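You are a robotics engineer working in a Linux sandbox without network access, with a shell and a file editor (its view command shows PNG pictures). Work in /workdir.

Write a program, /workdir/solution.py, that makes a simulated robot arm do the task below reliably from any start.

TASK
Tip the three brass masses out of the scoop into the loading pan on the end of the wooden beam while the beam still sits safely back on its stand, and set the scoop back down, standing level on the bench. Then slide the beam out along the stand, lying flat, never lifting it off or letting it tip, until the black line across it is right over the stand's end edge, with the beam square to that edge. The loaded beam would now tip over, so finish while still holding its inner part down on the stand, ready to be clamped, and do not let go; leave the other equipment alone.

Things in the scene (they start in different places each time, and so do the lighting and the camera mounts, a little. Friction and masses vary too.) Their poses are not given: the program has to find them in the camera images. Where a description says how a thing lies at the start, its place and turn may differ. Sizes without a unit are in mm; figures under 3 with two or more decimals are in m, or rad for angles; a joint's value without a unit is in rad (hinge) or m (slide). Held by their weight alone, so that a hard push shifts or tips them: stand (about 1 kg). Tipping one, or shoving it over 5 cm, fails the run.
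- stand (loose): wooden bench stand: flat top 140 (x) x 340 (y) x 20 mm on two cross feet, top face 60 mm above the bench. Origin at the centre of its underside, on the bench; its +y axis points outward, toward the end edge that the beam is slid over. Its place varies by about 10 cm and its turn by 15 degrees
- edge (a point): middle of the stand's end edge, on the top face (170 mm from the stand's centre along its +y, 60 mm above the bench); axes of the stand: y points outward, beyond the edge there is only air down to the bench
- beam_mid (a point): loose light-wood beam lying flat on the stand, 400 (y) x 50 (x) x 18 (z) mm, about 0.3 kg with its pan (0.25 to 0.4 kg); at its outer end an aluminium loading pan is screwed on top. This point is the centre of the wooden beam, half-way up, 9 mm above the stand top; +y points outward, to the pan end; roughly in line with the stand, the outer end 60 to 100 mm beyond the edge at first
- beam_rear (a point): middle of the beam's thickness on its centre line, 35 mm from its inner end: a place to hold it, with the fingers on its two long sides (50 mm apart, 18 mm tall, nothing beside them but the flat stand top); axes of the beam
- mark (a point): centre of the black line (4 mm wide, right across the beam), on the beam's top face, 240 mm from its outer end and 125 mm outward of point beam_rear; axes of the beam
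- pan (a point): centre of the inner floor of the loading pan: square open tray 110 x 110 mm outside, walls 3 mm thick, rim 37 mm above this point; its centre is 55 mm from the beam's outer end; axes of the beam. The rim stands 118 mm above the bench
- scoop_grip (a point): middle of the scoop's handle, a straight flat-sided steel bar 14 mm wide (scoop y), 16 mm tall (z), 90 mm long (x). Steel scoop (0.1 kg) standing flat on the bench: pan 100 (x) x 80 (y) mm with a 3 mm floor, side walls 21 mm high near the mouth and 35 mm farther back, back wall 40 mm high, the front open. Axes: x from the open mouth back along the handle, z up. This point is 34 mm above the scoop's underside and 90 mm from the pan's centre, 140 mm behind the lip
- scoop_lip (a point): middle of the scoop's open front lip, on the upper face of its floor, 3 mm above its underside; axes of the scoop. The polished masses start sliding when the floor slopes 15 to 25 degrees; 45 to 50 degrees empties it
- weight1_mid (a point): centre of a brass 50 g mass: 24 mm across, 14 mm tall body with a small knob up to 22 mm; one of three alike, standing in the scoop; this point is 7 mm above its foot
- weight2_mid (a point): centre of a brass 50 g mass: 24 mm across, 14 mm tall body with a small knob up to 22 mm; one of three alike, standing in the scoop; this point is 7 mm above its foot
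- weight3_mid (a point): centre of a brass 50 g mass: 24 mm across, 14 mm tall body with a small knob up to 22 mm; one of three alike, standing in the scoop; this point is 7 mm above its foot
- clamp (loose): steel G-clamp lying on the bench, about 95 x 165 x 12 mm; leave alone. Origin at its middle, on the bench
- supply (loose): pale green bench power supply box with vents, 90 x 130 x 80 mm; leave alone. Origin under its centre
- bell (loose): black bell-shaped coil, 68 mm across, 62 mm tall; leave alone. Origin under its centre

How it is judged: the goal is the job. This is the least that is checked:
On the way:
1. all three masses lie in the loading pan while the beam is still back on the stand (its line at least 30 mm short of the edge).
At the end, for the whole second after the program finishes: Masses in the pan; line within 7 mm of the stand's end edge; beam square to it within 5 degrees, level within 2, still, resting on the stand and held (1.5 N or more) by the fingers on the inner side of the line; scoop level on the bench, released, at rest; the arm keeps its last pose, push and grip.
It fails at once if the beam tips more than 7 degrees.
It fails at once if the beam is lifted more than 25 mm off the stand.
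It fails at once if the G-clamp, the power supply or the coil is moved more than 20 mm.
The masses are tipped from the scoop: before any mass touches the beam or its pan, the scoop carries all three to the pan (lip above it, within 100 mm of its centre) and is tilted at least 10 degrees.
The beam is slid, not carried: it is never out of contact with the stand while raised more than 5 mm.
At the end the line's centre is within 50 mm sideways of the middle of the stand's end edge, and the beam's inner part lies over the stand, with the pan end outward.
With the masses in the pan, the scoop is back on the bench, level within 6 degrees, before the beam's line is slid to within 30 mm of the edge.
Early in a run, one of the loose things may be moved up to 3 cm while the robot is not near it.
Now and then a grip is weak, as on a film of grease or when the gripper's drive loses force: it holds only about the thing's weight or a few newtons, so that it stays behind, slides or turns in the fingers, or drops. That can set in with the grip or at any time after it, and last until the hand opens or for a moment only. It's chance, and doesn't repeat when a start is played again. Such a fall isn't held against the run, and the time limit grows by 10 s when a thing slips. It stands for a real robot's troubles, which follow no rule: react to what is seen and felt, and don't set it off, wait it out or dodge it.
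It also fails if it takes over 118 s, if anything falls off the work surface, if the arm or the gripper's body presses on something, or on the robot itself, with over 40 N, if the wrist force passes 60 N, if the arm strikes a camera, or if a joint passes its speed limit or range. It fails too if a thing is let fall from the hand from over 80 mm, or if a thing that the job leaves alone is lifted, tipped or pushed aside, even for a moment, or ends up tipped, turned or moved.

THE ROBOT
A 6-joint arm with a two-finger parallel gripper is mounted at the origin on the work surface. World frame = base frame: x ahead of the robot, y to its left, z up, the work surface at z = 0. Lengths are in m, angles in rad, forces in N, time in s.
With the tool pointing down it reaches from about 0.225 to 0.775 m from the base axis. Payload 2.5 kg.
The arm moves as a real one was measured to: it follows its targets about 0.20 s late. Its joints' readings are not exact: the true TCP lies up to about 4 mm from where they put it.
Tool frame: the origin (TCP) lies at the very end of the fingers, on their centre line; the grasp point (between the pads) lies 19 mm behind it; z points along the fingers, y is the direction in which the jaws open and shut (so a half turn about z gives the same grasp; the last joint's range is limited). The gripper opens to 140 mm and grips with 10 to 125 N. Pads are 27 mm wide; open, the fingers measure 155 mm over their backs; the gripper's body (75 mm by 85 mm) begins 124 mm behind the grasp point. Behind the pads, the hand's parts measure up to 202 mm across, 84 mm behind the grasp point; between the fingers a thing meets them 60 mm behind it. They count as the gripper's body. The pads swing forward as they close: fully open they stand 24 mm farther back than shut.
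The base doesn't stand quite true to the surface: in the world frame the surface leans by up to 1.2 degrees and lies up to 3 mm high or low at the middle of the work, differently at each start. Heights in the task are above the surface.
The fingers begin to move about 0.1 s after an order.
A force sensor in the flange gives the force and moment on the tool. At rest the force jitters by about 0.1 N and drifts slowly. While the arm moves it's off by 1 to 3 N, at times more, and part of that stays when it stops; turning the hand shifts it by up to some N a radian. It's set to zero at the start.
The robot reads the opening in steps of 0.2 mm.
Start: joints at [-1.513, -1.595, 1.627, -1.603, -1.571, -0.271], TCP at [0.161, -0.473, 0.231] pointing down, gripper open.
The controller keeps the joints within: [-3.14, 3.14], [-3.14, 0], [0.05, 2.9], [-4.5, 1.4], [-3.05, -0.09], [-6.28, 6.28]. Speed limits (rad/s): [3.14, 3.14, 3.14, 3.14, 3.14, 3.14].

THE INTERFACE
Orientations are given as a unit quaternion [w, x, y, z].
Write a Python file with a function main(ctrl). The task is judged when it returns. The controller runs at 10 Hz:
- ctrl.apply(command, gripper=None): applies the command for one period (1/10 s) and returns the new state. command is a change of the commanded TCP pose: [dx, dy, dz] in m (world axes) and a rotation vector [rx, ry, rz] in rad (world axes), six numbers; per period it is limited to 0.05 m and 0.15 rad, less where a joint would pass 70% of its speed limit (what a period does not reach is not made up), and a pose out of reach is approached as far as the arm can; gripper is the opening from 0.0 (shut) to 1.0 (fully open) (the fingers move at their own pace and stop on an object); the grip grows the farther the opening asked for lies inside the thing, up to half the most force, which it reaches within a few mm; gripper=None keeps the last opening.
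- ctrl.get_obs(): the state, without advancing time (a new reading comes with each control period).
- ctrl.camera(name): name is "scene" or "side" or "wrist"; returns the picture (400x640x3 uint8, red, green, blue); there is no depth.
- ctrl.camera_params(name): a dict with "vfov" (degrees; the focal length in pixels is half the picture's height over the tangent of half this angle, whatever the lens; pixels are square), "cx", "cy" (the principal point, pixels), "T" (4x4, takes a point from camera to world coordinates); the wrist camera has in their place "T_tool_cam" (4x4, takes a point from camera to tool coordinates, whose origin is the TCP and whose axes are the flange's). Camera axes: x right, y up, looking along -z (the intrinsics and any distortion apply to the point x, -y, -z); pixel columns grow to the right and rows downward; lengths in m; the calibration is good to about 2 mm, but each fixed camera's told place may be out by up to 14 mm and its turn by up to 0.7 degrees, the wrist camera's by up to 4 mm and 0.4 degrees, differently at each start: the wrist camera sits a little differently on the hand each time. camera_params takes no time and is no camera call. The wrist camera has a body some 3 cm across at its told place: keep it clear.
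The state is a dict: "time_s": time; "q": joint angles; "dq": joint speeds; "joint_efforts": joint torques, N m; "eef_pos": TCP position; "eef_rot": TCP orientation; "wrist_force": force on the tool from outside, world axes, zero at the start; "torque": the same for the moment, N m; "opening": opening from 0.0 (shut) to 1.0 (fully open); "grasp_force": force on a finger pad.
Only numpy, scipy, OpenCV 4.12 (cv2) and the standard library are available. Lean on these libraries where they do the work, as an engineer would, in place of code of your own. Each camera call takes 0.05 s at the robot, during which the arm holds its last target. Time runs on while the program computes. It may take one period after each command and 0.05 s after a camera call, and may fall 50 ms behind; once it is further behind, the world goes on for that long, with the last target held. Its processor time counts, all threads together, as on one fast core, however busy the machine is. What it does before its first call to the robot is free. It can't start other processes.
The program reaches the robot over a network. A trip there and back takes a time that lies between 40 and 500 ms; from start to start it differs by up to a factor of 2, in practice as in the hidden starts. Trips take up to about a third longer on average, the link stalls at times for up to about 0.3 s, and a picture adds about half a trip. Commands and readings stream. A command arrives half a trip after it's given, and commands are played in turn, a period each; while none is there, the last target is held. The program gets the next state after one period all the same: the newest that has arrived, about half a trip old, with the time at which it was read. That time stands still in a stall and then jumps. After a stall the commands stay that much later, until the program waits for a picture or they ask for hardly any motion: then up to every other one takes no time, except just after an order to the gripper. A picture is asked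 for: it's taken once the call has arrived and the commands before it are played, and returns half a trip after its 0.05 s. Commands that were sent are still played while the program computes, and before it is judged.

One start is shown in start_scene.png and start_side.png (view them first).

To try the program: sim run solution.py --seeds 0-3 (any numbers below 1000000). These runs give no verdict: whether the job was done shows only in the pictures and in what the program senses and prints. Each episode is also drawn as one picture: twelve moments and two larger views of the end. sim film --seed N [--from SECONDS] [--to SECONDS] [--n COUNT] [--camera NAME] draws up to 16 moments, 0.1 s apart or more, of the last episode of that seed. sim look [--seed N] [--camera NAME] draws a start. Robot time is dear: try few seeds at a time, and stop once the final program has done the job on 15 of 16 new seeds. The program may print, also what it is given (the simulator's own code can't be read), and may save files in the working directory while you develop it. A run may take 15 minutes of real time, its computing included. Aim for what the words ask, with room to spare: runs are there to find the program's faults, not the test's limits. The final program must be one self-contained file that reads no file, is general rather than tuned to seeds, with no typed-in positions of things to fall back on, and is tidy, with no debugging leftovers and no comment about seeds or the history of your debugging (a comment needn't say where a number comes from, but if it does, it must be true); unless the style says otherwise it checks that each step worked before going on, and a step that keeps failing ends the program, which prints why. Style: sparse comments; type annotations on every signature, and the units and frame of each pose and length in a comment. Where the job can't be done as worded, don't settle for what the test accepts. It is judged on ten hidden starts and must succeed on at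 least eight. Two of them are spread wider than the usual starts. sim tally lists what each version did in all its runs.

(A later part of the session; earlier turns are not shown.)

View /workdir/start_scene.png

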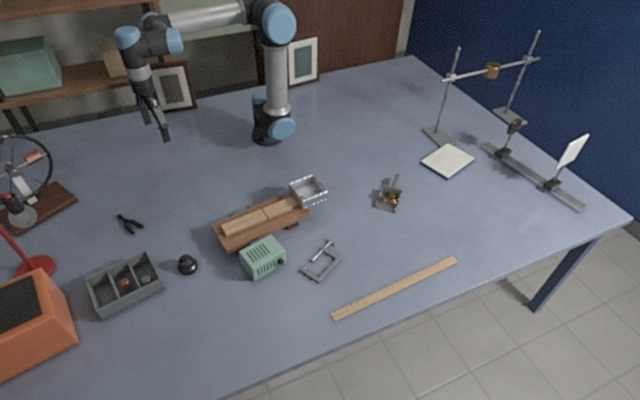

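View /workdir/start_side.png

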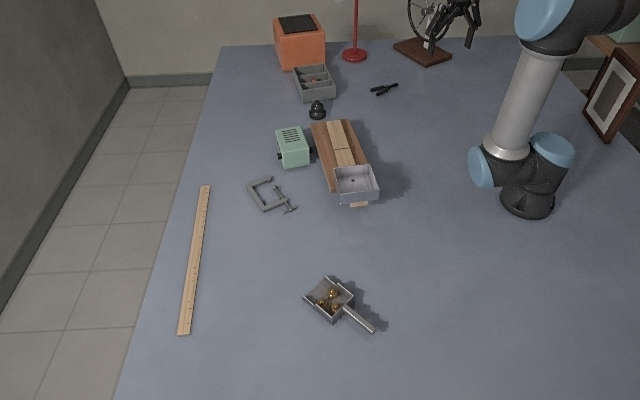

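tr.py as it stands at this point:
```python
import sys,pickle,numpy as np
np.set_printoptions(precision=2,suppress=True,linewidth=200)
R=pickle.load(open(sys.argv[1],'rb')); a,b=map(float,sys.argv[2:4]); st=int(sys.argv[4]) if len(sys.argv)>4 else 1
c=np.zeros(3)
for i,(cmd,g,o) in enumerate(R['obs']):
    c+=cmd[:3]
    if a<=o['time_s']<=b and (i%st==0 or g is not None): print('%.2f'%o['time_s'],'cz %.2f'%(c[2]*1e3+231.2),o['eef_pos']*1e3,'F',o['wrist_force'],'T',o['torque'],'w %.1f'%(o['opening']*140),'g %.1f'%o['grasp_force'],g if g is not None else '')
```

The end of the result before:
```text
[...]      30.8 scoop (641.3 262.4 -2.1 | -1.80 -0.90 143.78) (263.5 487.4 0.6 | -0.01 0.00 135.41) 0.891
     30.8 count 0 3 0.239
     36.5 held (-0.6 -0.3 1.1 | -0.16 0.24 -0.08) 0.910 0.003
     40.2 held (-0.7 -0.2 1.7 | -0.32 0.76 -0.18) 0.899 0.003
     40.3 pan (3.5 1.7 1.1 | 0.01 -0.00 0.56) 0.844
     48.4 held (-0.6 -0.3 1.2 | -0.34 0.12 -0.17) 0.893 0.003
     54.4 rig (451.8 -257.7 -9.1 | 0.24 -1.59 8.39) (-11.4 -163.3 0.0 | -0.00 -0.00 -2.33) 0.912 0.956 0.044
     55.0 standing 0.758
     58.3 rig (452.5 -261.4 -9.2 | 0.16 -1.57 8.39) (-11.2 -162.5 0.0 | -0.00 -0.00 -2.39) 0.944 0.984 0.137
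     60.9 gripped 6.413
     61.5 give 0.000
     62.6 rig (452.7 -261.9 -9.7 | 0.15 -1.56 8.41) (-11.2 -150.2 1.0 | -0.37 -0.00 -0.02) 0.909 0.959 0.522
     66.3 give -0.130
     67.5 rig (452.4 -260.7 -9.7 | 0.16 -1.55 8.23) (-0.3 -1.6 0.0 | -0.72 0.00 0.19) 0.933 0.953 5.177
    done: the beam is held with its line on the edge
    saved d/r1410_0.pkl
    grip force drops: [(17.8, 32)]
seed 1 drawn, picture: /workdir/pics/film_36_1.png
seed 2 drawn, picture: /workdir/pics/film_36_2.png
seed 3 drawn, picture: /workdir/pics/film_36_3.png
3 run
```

```bash
cd /workdir; python3 tr.py d/r6591_2.pkl 12.4 14.3; echo;  python3 tr.py d/r6591_2.pkl 21 24; echo; python3 tr.py d/r1410_0.pkl 17 23 2; echo; python3 tr.py d/r4689_1.pkl 40 49 2
```

View /workdir/pics/film_36_2.png

```text
12.44 cz 22.14 [610.92 224.91  22.14] F [-0.85 -0.86  0.4 ] T [-0.   -0.02 -0.02] w 40.0 g 0.0 
12.51 cz 22.14 [610.91 224.94  22.13] F [-0.97 -0.81  0.27] T [-0.   -0.02 -0.  ] w 40.0 g 0.0 
12.62 cz 22.14 [610.94 224.92  22.19] F [-0.91 -0.84  0.45] T [-0.   -0.02 -0.02] w 40.0 g 0.0 
12.75 cz 22.14 [610.91 224.92  22.15] F [-1.15 -0.85  0.21] T [-0.   -0.01 -0.02] w 17.7 g 0.0 
12.84 cz 22.14 [611.02 224.88  22.36] F [-1.46 -1.08  2.6 ] T [-0.21  0.22 -0.03] w 10.9 g 63.3 
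12.95 cz 22.14 [611.02 224.87  22.38] F [-1.74 -1.04  3.09] T [-0.2   0.21 -0.03] w 10.9 g 63.3 
13.05 cz 22.14 [610.97 224.92  22.26] F [-0.98 -1.08  1.26] T [-0.1  -0.07 -0.03] w 12.7 g 29.0 
13.15 cz 22.14 [611.01 224.92  22.27] F [-1.14 -1.07  1.07] T [-0.08  0.   -0.03] w 13.1 g 20.7 
13.25 cz 22.14 [611.04 224.91  22.28] F [-1.01 -1.    1.19] T [-0.07  0.   -0.01] w 13.1 g 20.5 
13.34 cz 25.74 [611.   224.92  22.24] F [-1.01 -0.66  1.28] T [-0.07 -0.01 -0.01] w 13.1 g 20.5 
13.42 cz 25.74 [611.02 224.9   22.25] F [-1.04 -0.91  1.16] T [-0.07  0.   -0.02] w 13.1 g 20.5 0.2857142857142857
13.53 cz 25.74 [610.98 224.89  22.21] F [-1.03 -0.92  1.39] T [-0.06  0.   -0.02] w 13.1 g 20.5 
13.63 cz 25.74 [611.   224.91  22.24] F [-1.15 -1.16  1.03] T [-0.06 -0.01 -0.02] w 13.1 g 20.5 
13.75 cz 25.74 [610.99 224.93  22.24] F [-1.05 -0.98  1.25] T [-0.06 -0.   -0.02] w 13.1 g 20.5 
13.85 cz 25.74 [611.01 224.9   22.25] F [-1.07 -0.91  1.07] T [-0.07 -0.   -0.02] w 13.1 g 20.5 
13.94 cz 25.74 [610.9  224.88  22.3 ] F [-0.8  -0.82 -1.42] T [-0.02 -0.08  0.  ] w 13.1 g 20.3 
13.99 cz 25.74 [610.79 224.91  22.72] F [-0.43 -1.   -1.34] T [-0.08 -0.09  0.01] w 13.1 g 20.3 
14.06 cz 25.74 [610.83 224.89  23.76] F [-0.91 -0.78 -0.69] T [-0.04 -0.02 -0.  ] w 13.9 g 5.1 
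14.23 cz 25.74 [610.92 224.98  25.4 ] F [-0.91 -0.49  0.1 ] T [ 0.01 -0.03 -0.02] w 40.0 g 0.0 

21.04 cz 21.70 [611.67 224.77  21.9 ] F [-1.85 -1.1   2.65] T [-0.21  0.2  -0.02] w 11.1 g 63.3 
21.11 cz 21.70 [611.67 224.78  21.9 ] F [-1.58 -1.22  2.49] T [-0.2   0.18 -0.02] w 11.1 g 63.3 
21.24 cz 21.70 [611.63 224.77  21.86] F [-1.24 -1.1   2.71] T [-0.2   0.19 -0.02] w 11.1 g 63.3 
21.33 cz 25.30 [611.65 224.78  21.91] F [-1.51 -0.98  2.65] T [-0.19  0.17 -0.02] w 11.1 g 63.3 
21.46 cz 25.66 [611.64 224.76  21.89] F [-1.66 -0.91  2.62] T [-0.2   0.17 -0.03] w 11.1 g 63.3 
21.53 cz 25.60 [611.67 224.74  21.89] F [-1.71 -1.11  2.64] T [-0.2   0.18 -0.03] w 11.1 g 63.3 
21.63 cz 25.54 [611.66 224.76  21.9 ] F [-1.29 -1.11  2.79] T [-0.19  0.18 -0.02] w 11.1 g 63.3 
21.76 cz 25.48 [611.64 224.73  21.9 ] F [-1.61 -0.85  2.73] T [-0.19  0.18 -0.02] w 11.1 g 63.3 
21.86 cz 25.44 [611.67 224.77  21.92] F [-1.3  -0.96  2.18] T [-0.23  0.06 -0.01] w 11.1 g 63.3 
21.89 cz 25.42 [611.63 224.73  22.05] F [-0.69 -1.5  -0.89] T [-0.15 -0.1  -0.  ] w 11.1 g 63.0 
21.97 cz 23.92 [611.44 224.89  22.78] F [-1.63 -0.99 -2.97] T [ 0.18  0.05 -0.02] w 11.1 g 62.9 
22.13 cz 22.42 [614.68 230.09  24.78] F [-1.29 -0.97 -2.73] T [ 0.11  0.05 -0.03] w 11.1 g 62.8 
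22.23 cz 22.42 [618.99 237.01  25.11] F [-0.75 -0.98 -2.32] T [ 0.16  0.02 -0.01] w 11.1 g 62.8 
22.36 cz 22.42 [625.46 247.58  25.29] F [-1.24 -0.89 -2.38] T [ 0.21 -0.01 -0.01] w 11.1 g 62.8 
22.42 cz 22.42 [628.4  252.42  25.29] F [-1.14 -0.79 -2.58] T [ 0.24 -0.03 -0.02] w 11.1 g 62.8 
22.54 cz 22.42 [633.44 260.9   25.21] F [-0.86 -0.12 -2.29] T [ 0.26 -0.04 -0.01] w 11.1 g 62.8 
22.63 cz 22.42 [635.67 264.58  25.01] F [-1.23 -0.58 -2.17] T [ 0.26 -0.05 -0.02] w 11.1 g 62.8 
22.73 cz 22.42 [636.75 266.42  24.21] F [-1.08 -0.87 -2.5 ] T [ 0.22 -0.01 -0.02] w 11.1 g 62.8 
22.81 cz 22.42 [637.09 266.95  23.36] F [-0.84 -0.47 -2.29] T [ 0.21 -0.   -0.01] w 11.1 g 62.8 
22.94 cz 22.42 [637.32 267.37  22.47] F [-0.89 -0.28 -2.26] T [ 0.2  -0.   -0.02] w 11.1 g 62.8 
23.06 cz 22.42 [637.38 267.46  22.24] F [-1.27 -0.39 -1.98] T [ 0.17 -0.   -0.02] w 11.1 g 62.8 0.2857142857142857
23.10 cz 22.42 [637.42 267.45  22.24] F [-1.28 -0.52 -1.85] T [ 0.15  0.   -0.03] w 11.1 g 62.8 
23.20 cz 22.42 [637.43 267.44  22.18] F [-1.22 -0.36 -1.71] T [ 0.14  0.01 -0.02] w 11.1 g 62.8 
23.36 cz 22.42 [637.46 267.48  22.19] F [-1.22 -0.18 -1.8 ] T [ 0.13  0.02 -0.04] w 11.1 g 62.8 
23.46 cz 22.42 [637.43 267.49  22.14] F [-1.3  -0.39 -1.79] T [ 0.14  0.02 -0.04] w 11.1 g 62.8 
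23.56 cz 22.42 [637.48 267.47  22.21] F [-1.32 -0.46 -1.69] T [ 0.14  0.02 -0.03] w 11.1 g 62.8 
23.66 cz 22.42 [637.44 267.47  22.17] F [-1.15 -0.77 -1.46] T [ 0.16  0.05 -0.05] w 13.5 g 16.3 
23.74 cz 22.42 [637.61 267.48  22.36] F [-1.12 -0.61  0.28] T [ 0.   -0.03 -0.01] w 33.4 g 0.0 
23.81 cz 22.42 [637.62 267.49  22.39] F [-1.   -0.58  0.41] T [ 0.01 -0.01 -0.02] w 40.0 g 0.0 
23.87 cz 29.92 [637.63 267.48  22.44] F [-1.2  -0.41  0.42] T [ 0.   -0.02 -0.02] w 40.0 g 0.0 

17.02 cz 129.45 [401.98  62.34 129.54] F [ 0.11 -0.21 -2.54] T [-0.01  0.01 -0.01] w 78.0 g 66.0 
17.23 cz 128.89 [402.01  62.21 129.57] F [ 0.12  0.1  -2.71] T [0.04 0.03 0.01] w 78.0 g 66.0 
17.41 cz 128.73 [402.92  56.27 129.42] F [-0.01  0.47 -2.8 ] T [0.11 0.02 0.  ] w 78.0 g 66.0 
17.62 cz 128.69 [406.08  36.04 128.99] F [ 0.09  0.27 -2.46] T [-0.06 -0.01 -0.  ] w 78.0 g 66.0 
17.82 cz 129.36 [408.28  19.26 128.51] F [ 0.34 -0.09 -2.5 ] T [-0.25 -0.03 -0.  ] w 79.0 g 32.3 
18.01 cz 143.90 [408.61  14.64 128.22] F [ 0.3  -0.72 -2.73] T [-0.44 -0.06 -0.01] w 79.0 g 31.2 
18.22 cz 148.76 [408.81  13.4  128.52] F [ 0.83 -0.79 -2.45] T [-0.56 -0.08 -0.01] w 79.0 g 31.2 
18.40 cz 146.14 [408.82  12.89 133.3 ] F [ 0.02 -0.7  -3.51] T [-0.67 -0.06 -0.01] w 79.0 g 31.2 
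18.59 cz 106.17 [408.73  17.95 144.35] F [ 0.77 -2.31 -1.92] T [-0.88 -0.09 -0.01] w 79.0 g 31.2 
18.82 cz 57.69 [405.14  55.89 146.49] F [ 0.09 -1.42 -2.29] T [-0.39 -0.07 -0.01] w 79.0 g 31.2 
18.98 cz 26.89 [402.82  84.14 137.52] F [-0.36  1.87 -0.48] T [ 0.23  0.01 -0.01] w 79.0 g 31.2 
19.22 cz 27.97 [402.21  95.98  92.89] F [ 0.03 -0.35 -2.28] T [ 0.02 -0.01  0.  ] w 79.0 g 31.2 
19.43 cz 29.05 [404.24  99.15  46.92] F [-1.48 -1.66 -3.48] T [-0.17  0.16  0.  ] w 79.0 g 30.5 
19.58 cz 30.13 [421.32 112.66  32.24] F [-0.41 -0.62 -3.15] T [-0.1   0.09  0.01] w 77.6 g 73.1 
19.78 cz 31.20 [456.14 139.69  29.36] F [ 0.22 -1.85 -2.47] T [-0.02  0.01  0.  ] w 77.6 g 73.2 
19.98 cz 32.17 [492.23 168.17  29.75] F [-1.21 -0.36 -1.8 ] T [-0.   -0.01  0.  ] w 77.6 g 73.2 
20.20 cz 32.71 [535.09 202.01  30.78] F [-0.66 -0.03 -3.54] T [ 0.01 -0.   -0.01] w 77.6 g 73.2 
20.39 cz 32.82 [571.35 230.73  31.73] F [-0.97 -0.42 -3.15] T [ 0.06 -0.05 -0.  ] w 77.6 g 73.2 
20.57 cz 32.82 [599.84 253.66  32.22] F [-0.38  0.17 -2.8 ] T [ 0.1  -0.11  0.  ] w 77.6 g 73.2 
20.80 cz 32.82 [619.03 269.33  32.44] F [-0.43  0.63 -2.96] T [ 0.11 -0.1  -0.  ] w 77.6 g 73.2 
20.98 cz 32.82 [622.9  272.5   32.47] F [-0.84  0.54 -2.81] T [ 0.06 -0.02 -0.01] w 77.6 g 73.2 
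21.77 cz 25.31 [623.81 273.21  32.58] F [-1.2   0.12 -2.47] T [ 0.03 -0.   -0.01] w 77.6 g 73.2 
21.98 cz 17.81 [623.79 273.2   32.53] F [-1.06  0.16 -2.44] T [ 0.03 -0.   -0.01] w 77.6 g 73.2 
22.19 cz 10.30 [623.85 273.21  28.29] F [-1.05  0.37 -2.31] T [0.03 0.01 0.  ] w 77.6 g 73.2 
22.38 cz 2.80 [623.88 273.18  21.77] F [-1.44  0.61 -2.52] T [ 0.04  0.01 -0.01] w 77.6 g 73.2 
22.57 cz 2.80 [623.91 273.09  15.05] F [-1.08  0.47 -2.23] T [ 0.05  0.02 -0.  ] w 77.6 g 73.2 
22.78 cz 2.80 [623.97 273.08   7.12] F [-0.56  0.51 -2.64] T [0.05 0.04 0.  ] w 77.6 g 73.2 
22.98 cz 2.80 [624.28 273.14   3.76] F [-2.55  0.52  4.  ] T [-0.04  0.23 -0.03] w 77.6 g 73.8 

40.03 cz 62.11 [ 512.21 -270.99   65.44] F [-3.72  2.21  0.04] T [-0.04 -0.01  0.02] w 66.1 g 0.0 
40.24 cz 62.11 [ 512.24 -271.17   62.58] F [-3.53  2.37  0.42] T [-0.04 -0.02  0.02] w 66.1 g 0.0 
40.32 cz 62.11 [ 512.23 -271.21   62.31] F [-3.25  2.2   0.17] T [-0.03 -0.01  0.03] w 66.1 g 0.0 0.25
40.40 cz 62.11 [ 512.24 -271.25   62.2 ] F [-2.84  2.2   0.22] T [-0.03 -0.01  0.02] w 66.1 g 0.0 
40.58 cz 62.11 [ 512.26 -271.23   62.12] F [-3.41  1.96  0.24] T [-0.03 -0.01  0.02] w 66.1 g 0.0 
40.83 cz 62.11 [ 512.26 -271.24   62.11] F [-3.29  2.36  0.06] T [-0.04 -0.01  0.02] w 66.1 g 0.0 
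41.01 cz 62.11 [ 512.47 -271.41   62.58] F [-3.99  2.99  6.94] T [0.25 0.34 0.23] w 46.6 g 63.5 
41.19 cz 62.11 [ 512.5  -271.42   62.58] F [-4.15  2.88  5.86] T [0.2  0.25 0.2 ] w 46.6 g 63.7 
41.42 cz 62.43 [ 512.45 -271.39   62.46] F [-3.33  2.31  3.66] T [0.   0.01 0.16] w 47.2 g 53.1 
41.57 cz 62.52 [ 512.45 -271.42   62.47] F [-3.45  2.55  3.93] T [0.05 0.05 0.16] w 47.2 g 51.6 
41.84 cz 62.62 [ 512.47 -271.39   62.49] F [-3.55  2.45  3.8 ] T [0.03 0.02 0.15] w 47.2 g 51.6 
42.03 cz 62.63 [ 512.49 -271.13   62.51] F [-3.86  0.91  0.58] T [-0.55  0.05  0.05] w 47.2 g 51.4 
42.24 cz 62.63 [ 513.89 -268.05   62.5 ] F [-3.15  0.72  0.15] T [-0.45 -0.17 -0.08] w 47.2 g 51.3 
42.44 cz 62.63 [ 516.24 -263.01   62.62] F [-2.95  1.23 -0.09] T [-0.37 -0.2  -0.08] w 47.2 g 51.3 
42.63 cz 62.63 [ 517.54 -260.16   62.68] F [-3.1   1.   -0.15] T [-0.37 -0.19 -0.08] w 47.2 g 51.3 
43.77 cz 62.50 [ 517.89 -259.43   62.71] F [-3.37  1.08 -0.19] T [-0.38 -0.19 -0.08] w 47.2 g 51.3 
43.99 cz 62.58 [ 517.9  -259.45   62.73] F [-3.21  1.04 -0.06] T [-0.38 -0.19 -0.08] w 47.2 g 51.3 
44.16 cz 62.68 [ 517.91 -259.46   62.69] F [-3.31  0.99 -0.07] T [-0.38 -0.2  -0.07] w 47.2 g 51.3 
44.35 cz 62.79 [ 517.9  -259.43   62.67] F [-3.37  1.1   0.34] T [-0.33 -0.13 -0.06] w 47.2 g 51.4 
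44.59 cz 62.87 [ 517.85 -257.67   62.69] F [-3.46  0.55  1.41] T [-0.59 -0.02  0.03] w 47.2 g 51.4 
44.77 cz 62.96 [ 517.74 -251.92   62.72] F [-3.2   0.4   1.53] T [-0.55 -0.01  0.03] w 47.2 g 51.4 
45.00 cz 63.05 [ 517.52 -242.51   62.85] F [-3.6   0.26  0.81] T [-0.53 -0.01  0.02] w 47.2 g 51.4 
45.20 cz 63.13 [ 517.3  -233.84   62.94] F [-3.84  0.53  1.35] T [-0.52 -0.01  0.02] w 47.2 g 51.4 
45.39 cz 63.23 [ 517.11 -225.52   63.05] F [-3.54  0.9   1.04] T [-0.54 -0.    0.03] w 47.2 g 51.4 
45.57 cz 63.31 [ 516.98 -217.91   63.16] F [-3.09  0.17  1.47] T [-0.53  0.01  0.02] w 47.2 g 51.5 
45.80 cz 63.40 [ 516.68 -207.73   63.25] F [-4.13  0.66  1.46] T [-0.56  0.01  0.03] w 47.2 g 51.5 
45.99 cz 63.50 [ 516.52 -199.38   63.36] F [-3.34  0.12  1.96] T [-0.56  0.01  0.02] w 47.2 g 51.5 
46.17 cz 63.60 [ 516.33 -191.36   63.43] F [-3.31  0.45  2.04] T [-0.57  0.01  0.03] w 47.2 g 51.5 
46.38 cz 63.70 [ 516.11 -182.65   63.52] F [-3.63  0.48  2.12] T [-0.59  0.01  0.03] w 47.2 g 51.5 
46.57 cz 63.81 [ 515.95 -174.3    63.63] F [-3.65  0.13  1.56] T [-0.6   0.01  0.04] w 47.2 g 51.5 
46.79 cz 63.91 [ 515.74 -164.53   63.79] F [-3.6  -0.12  2.61] T [-0.62  0.02  0.03] w 47.2 g 51.6 
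46.98 cz 64.01 [ 515.58 -156.55   63.89] F [-3.4   0.04  2.72] T [-0.65  0.02  0.03] w 47.2 g 51.6 
47.16 cz 63.69 [ 515.37 -148.58   64.02] F [-3.98  0.13  2.61] T [-0.68  0.03  0.03] w 47.2 g 51.6 
47.36 cz 63.69 [ 515.24 -139.86   64.16] F [-3.61 -0.55  2.85] T [-0.72  0.03  0.03] w 47.2 g 51.6 
47.57 cz 63.69 [ 515.06 -130.85   64.34] F [-3.59 -0.03  4.35] T [-0.77  0.03  0.04] w 47.2 g 51.7 
47.79 cz 63.69 [ 514.86 -122.92   64.46] F [-3.74 -0.04  4.34] T [-0.78  0.04  0.04] w 47.2 g 51.7
```

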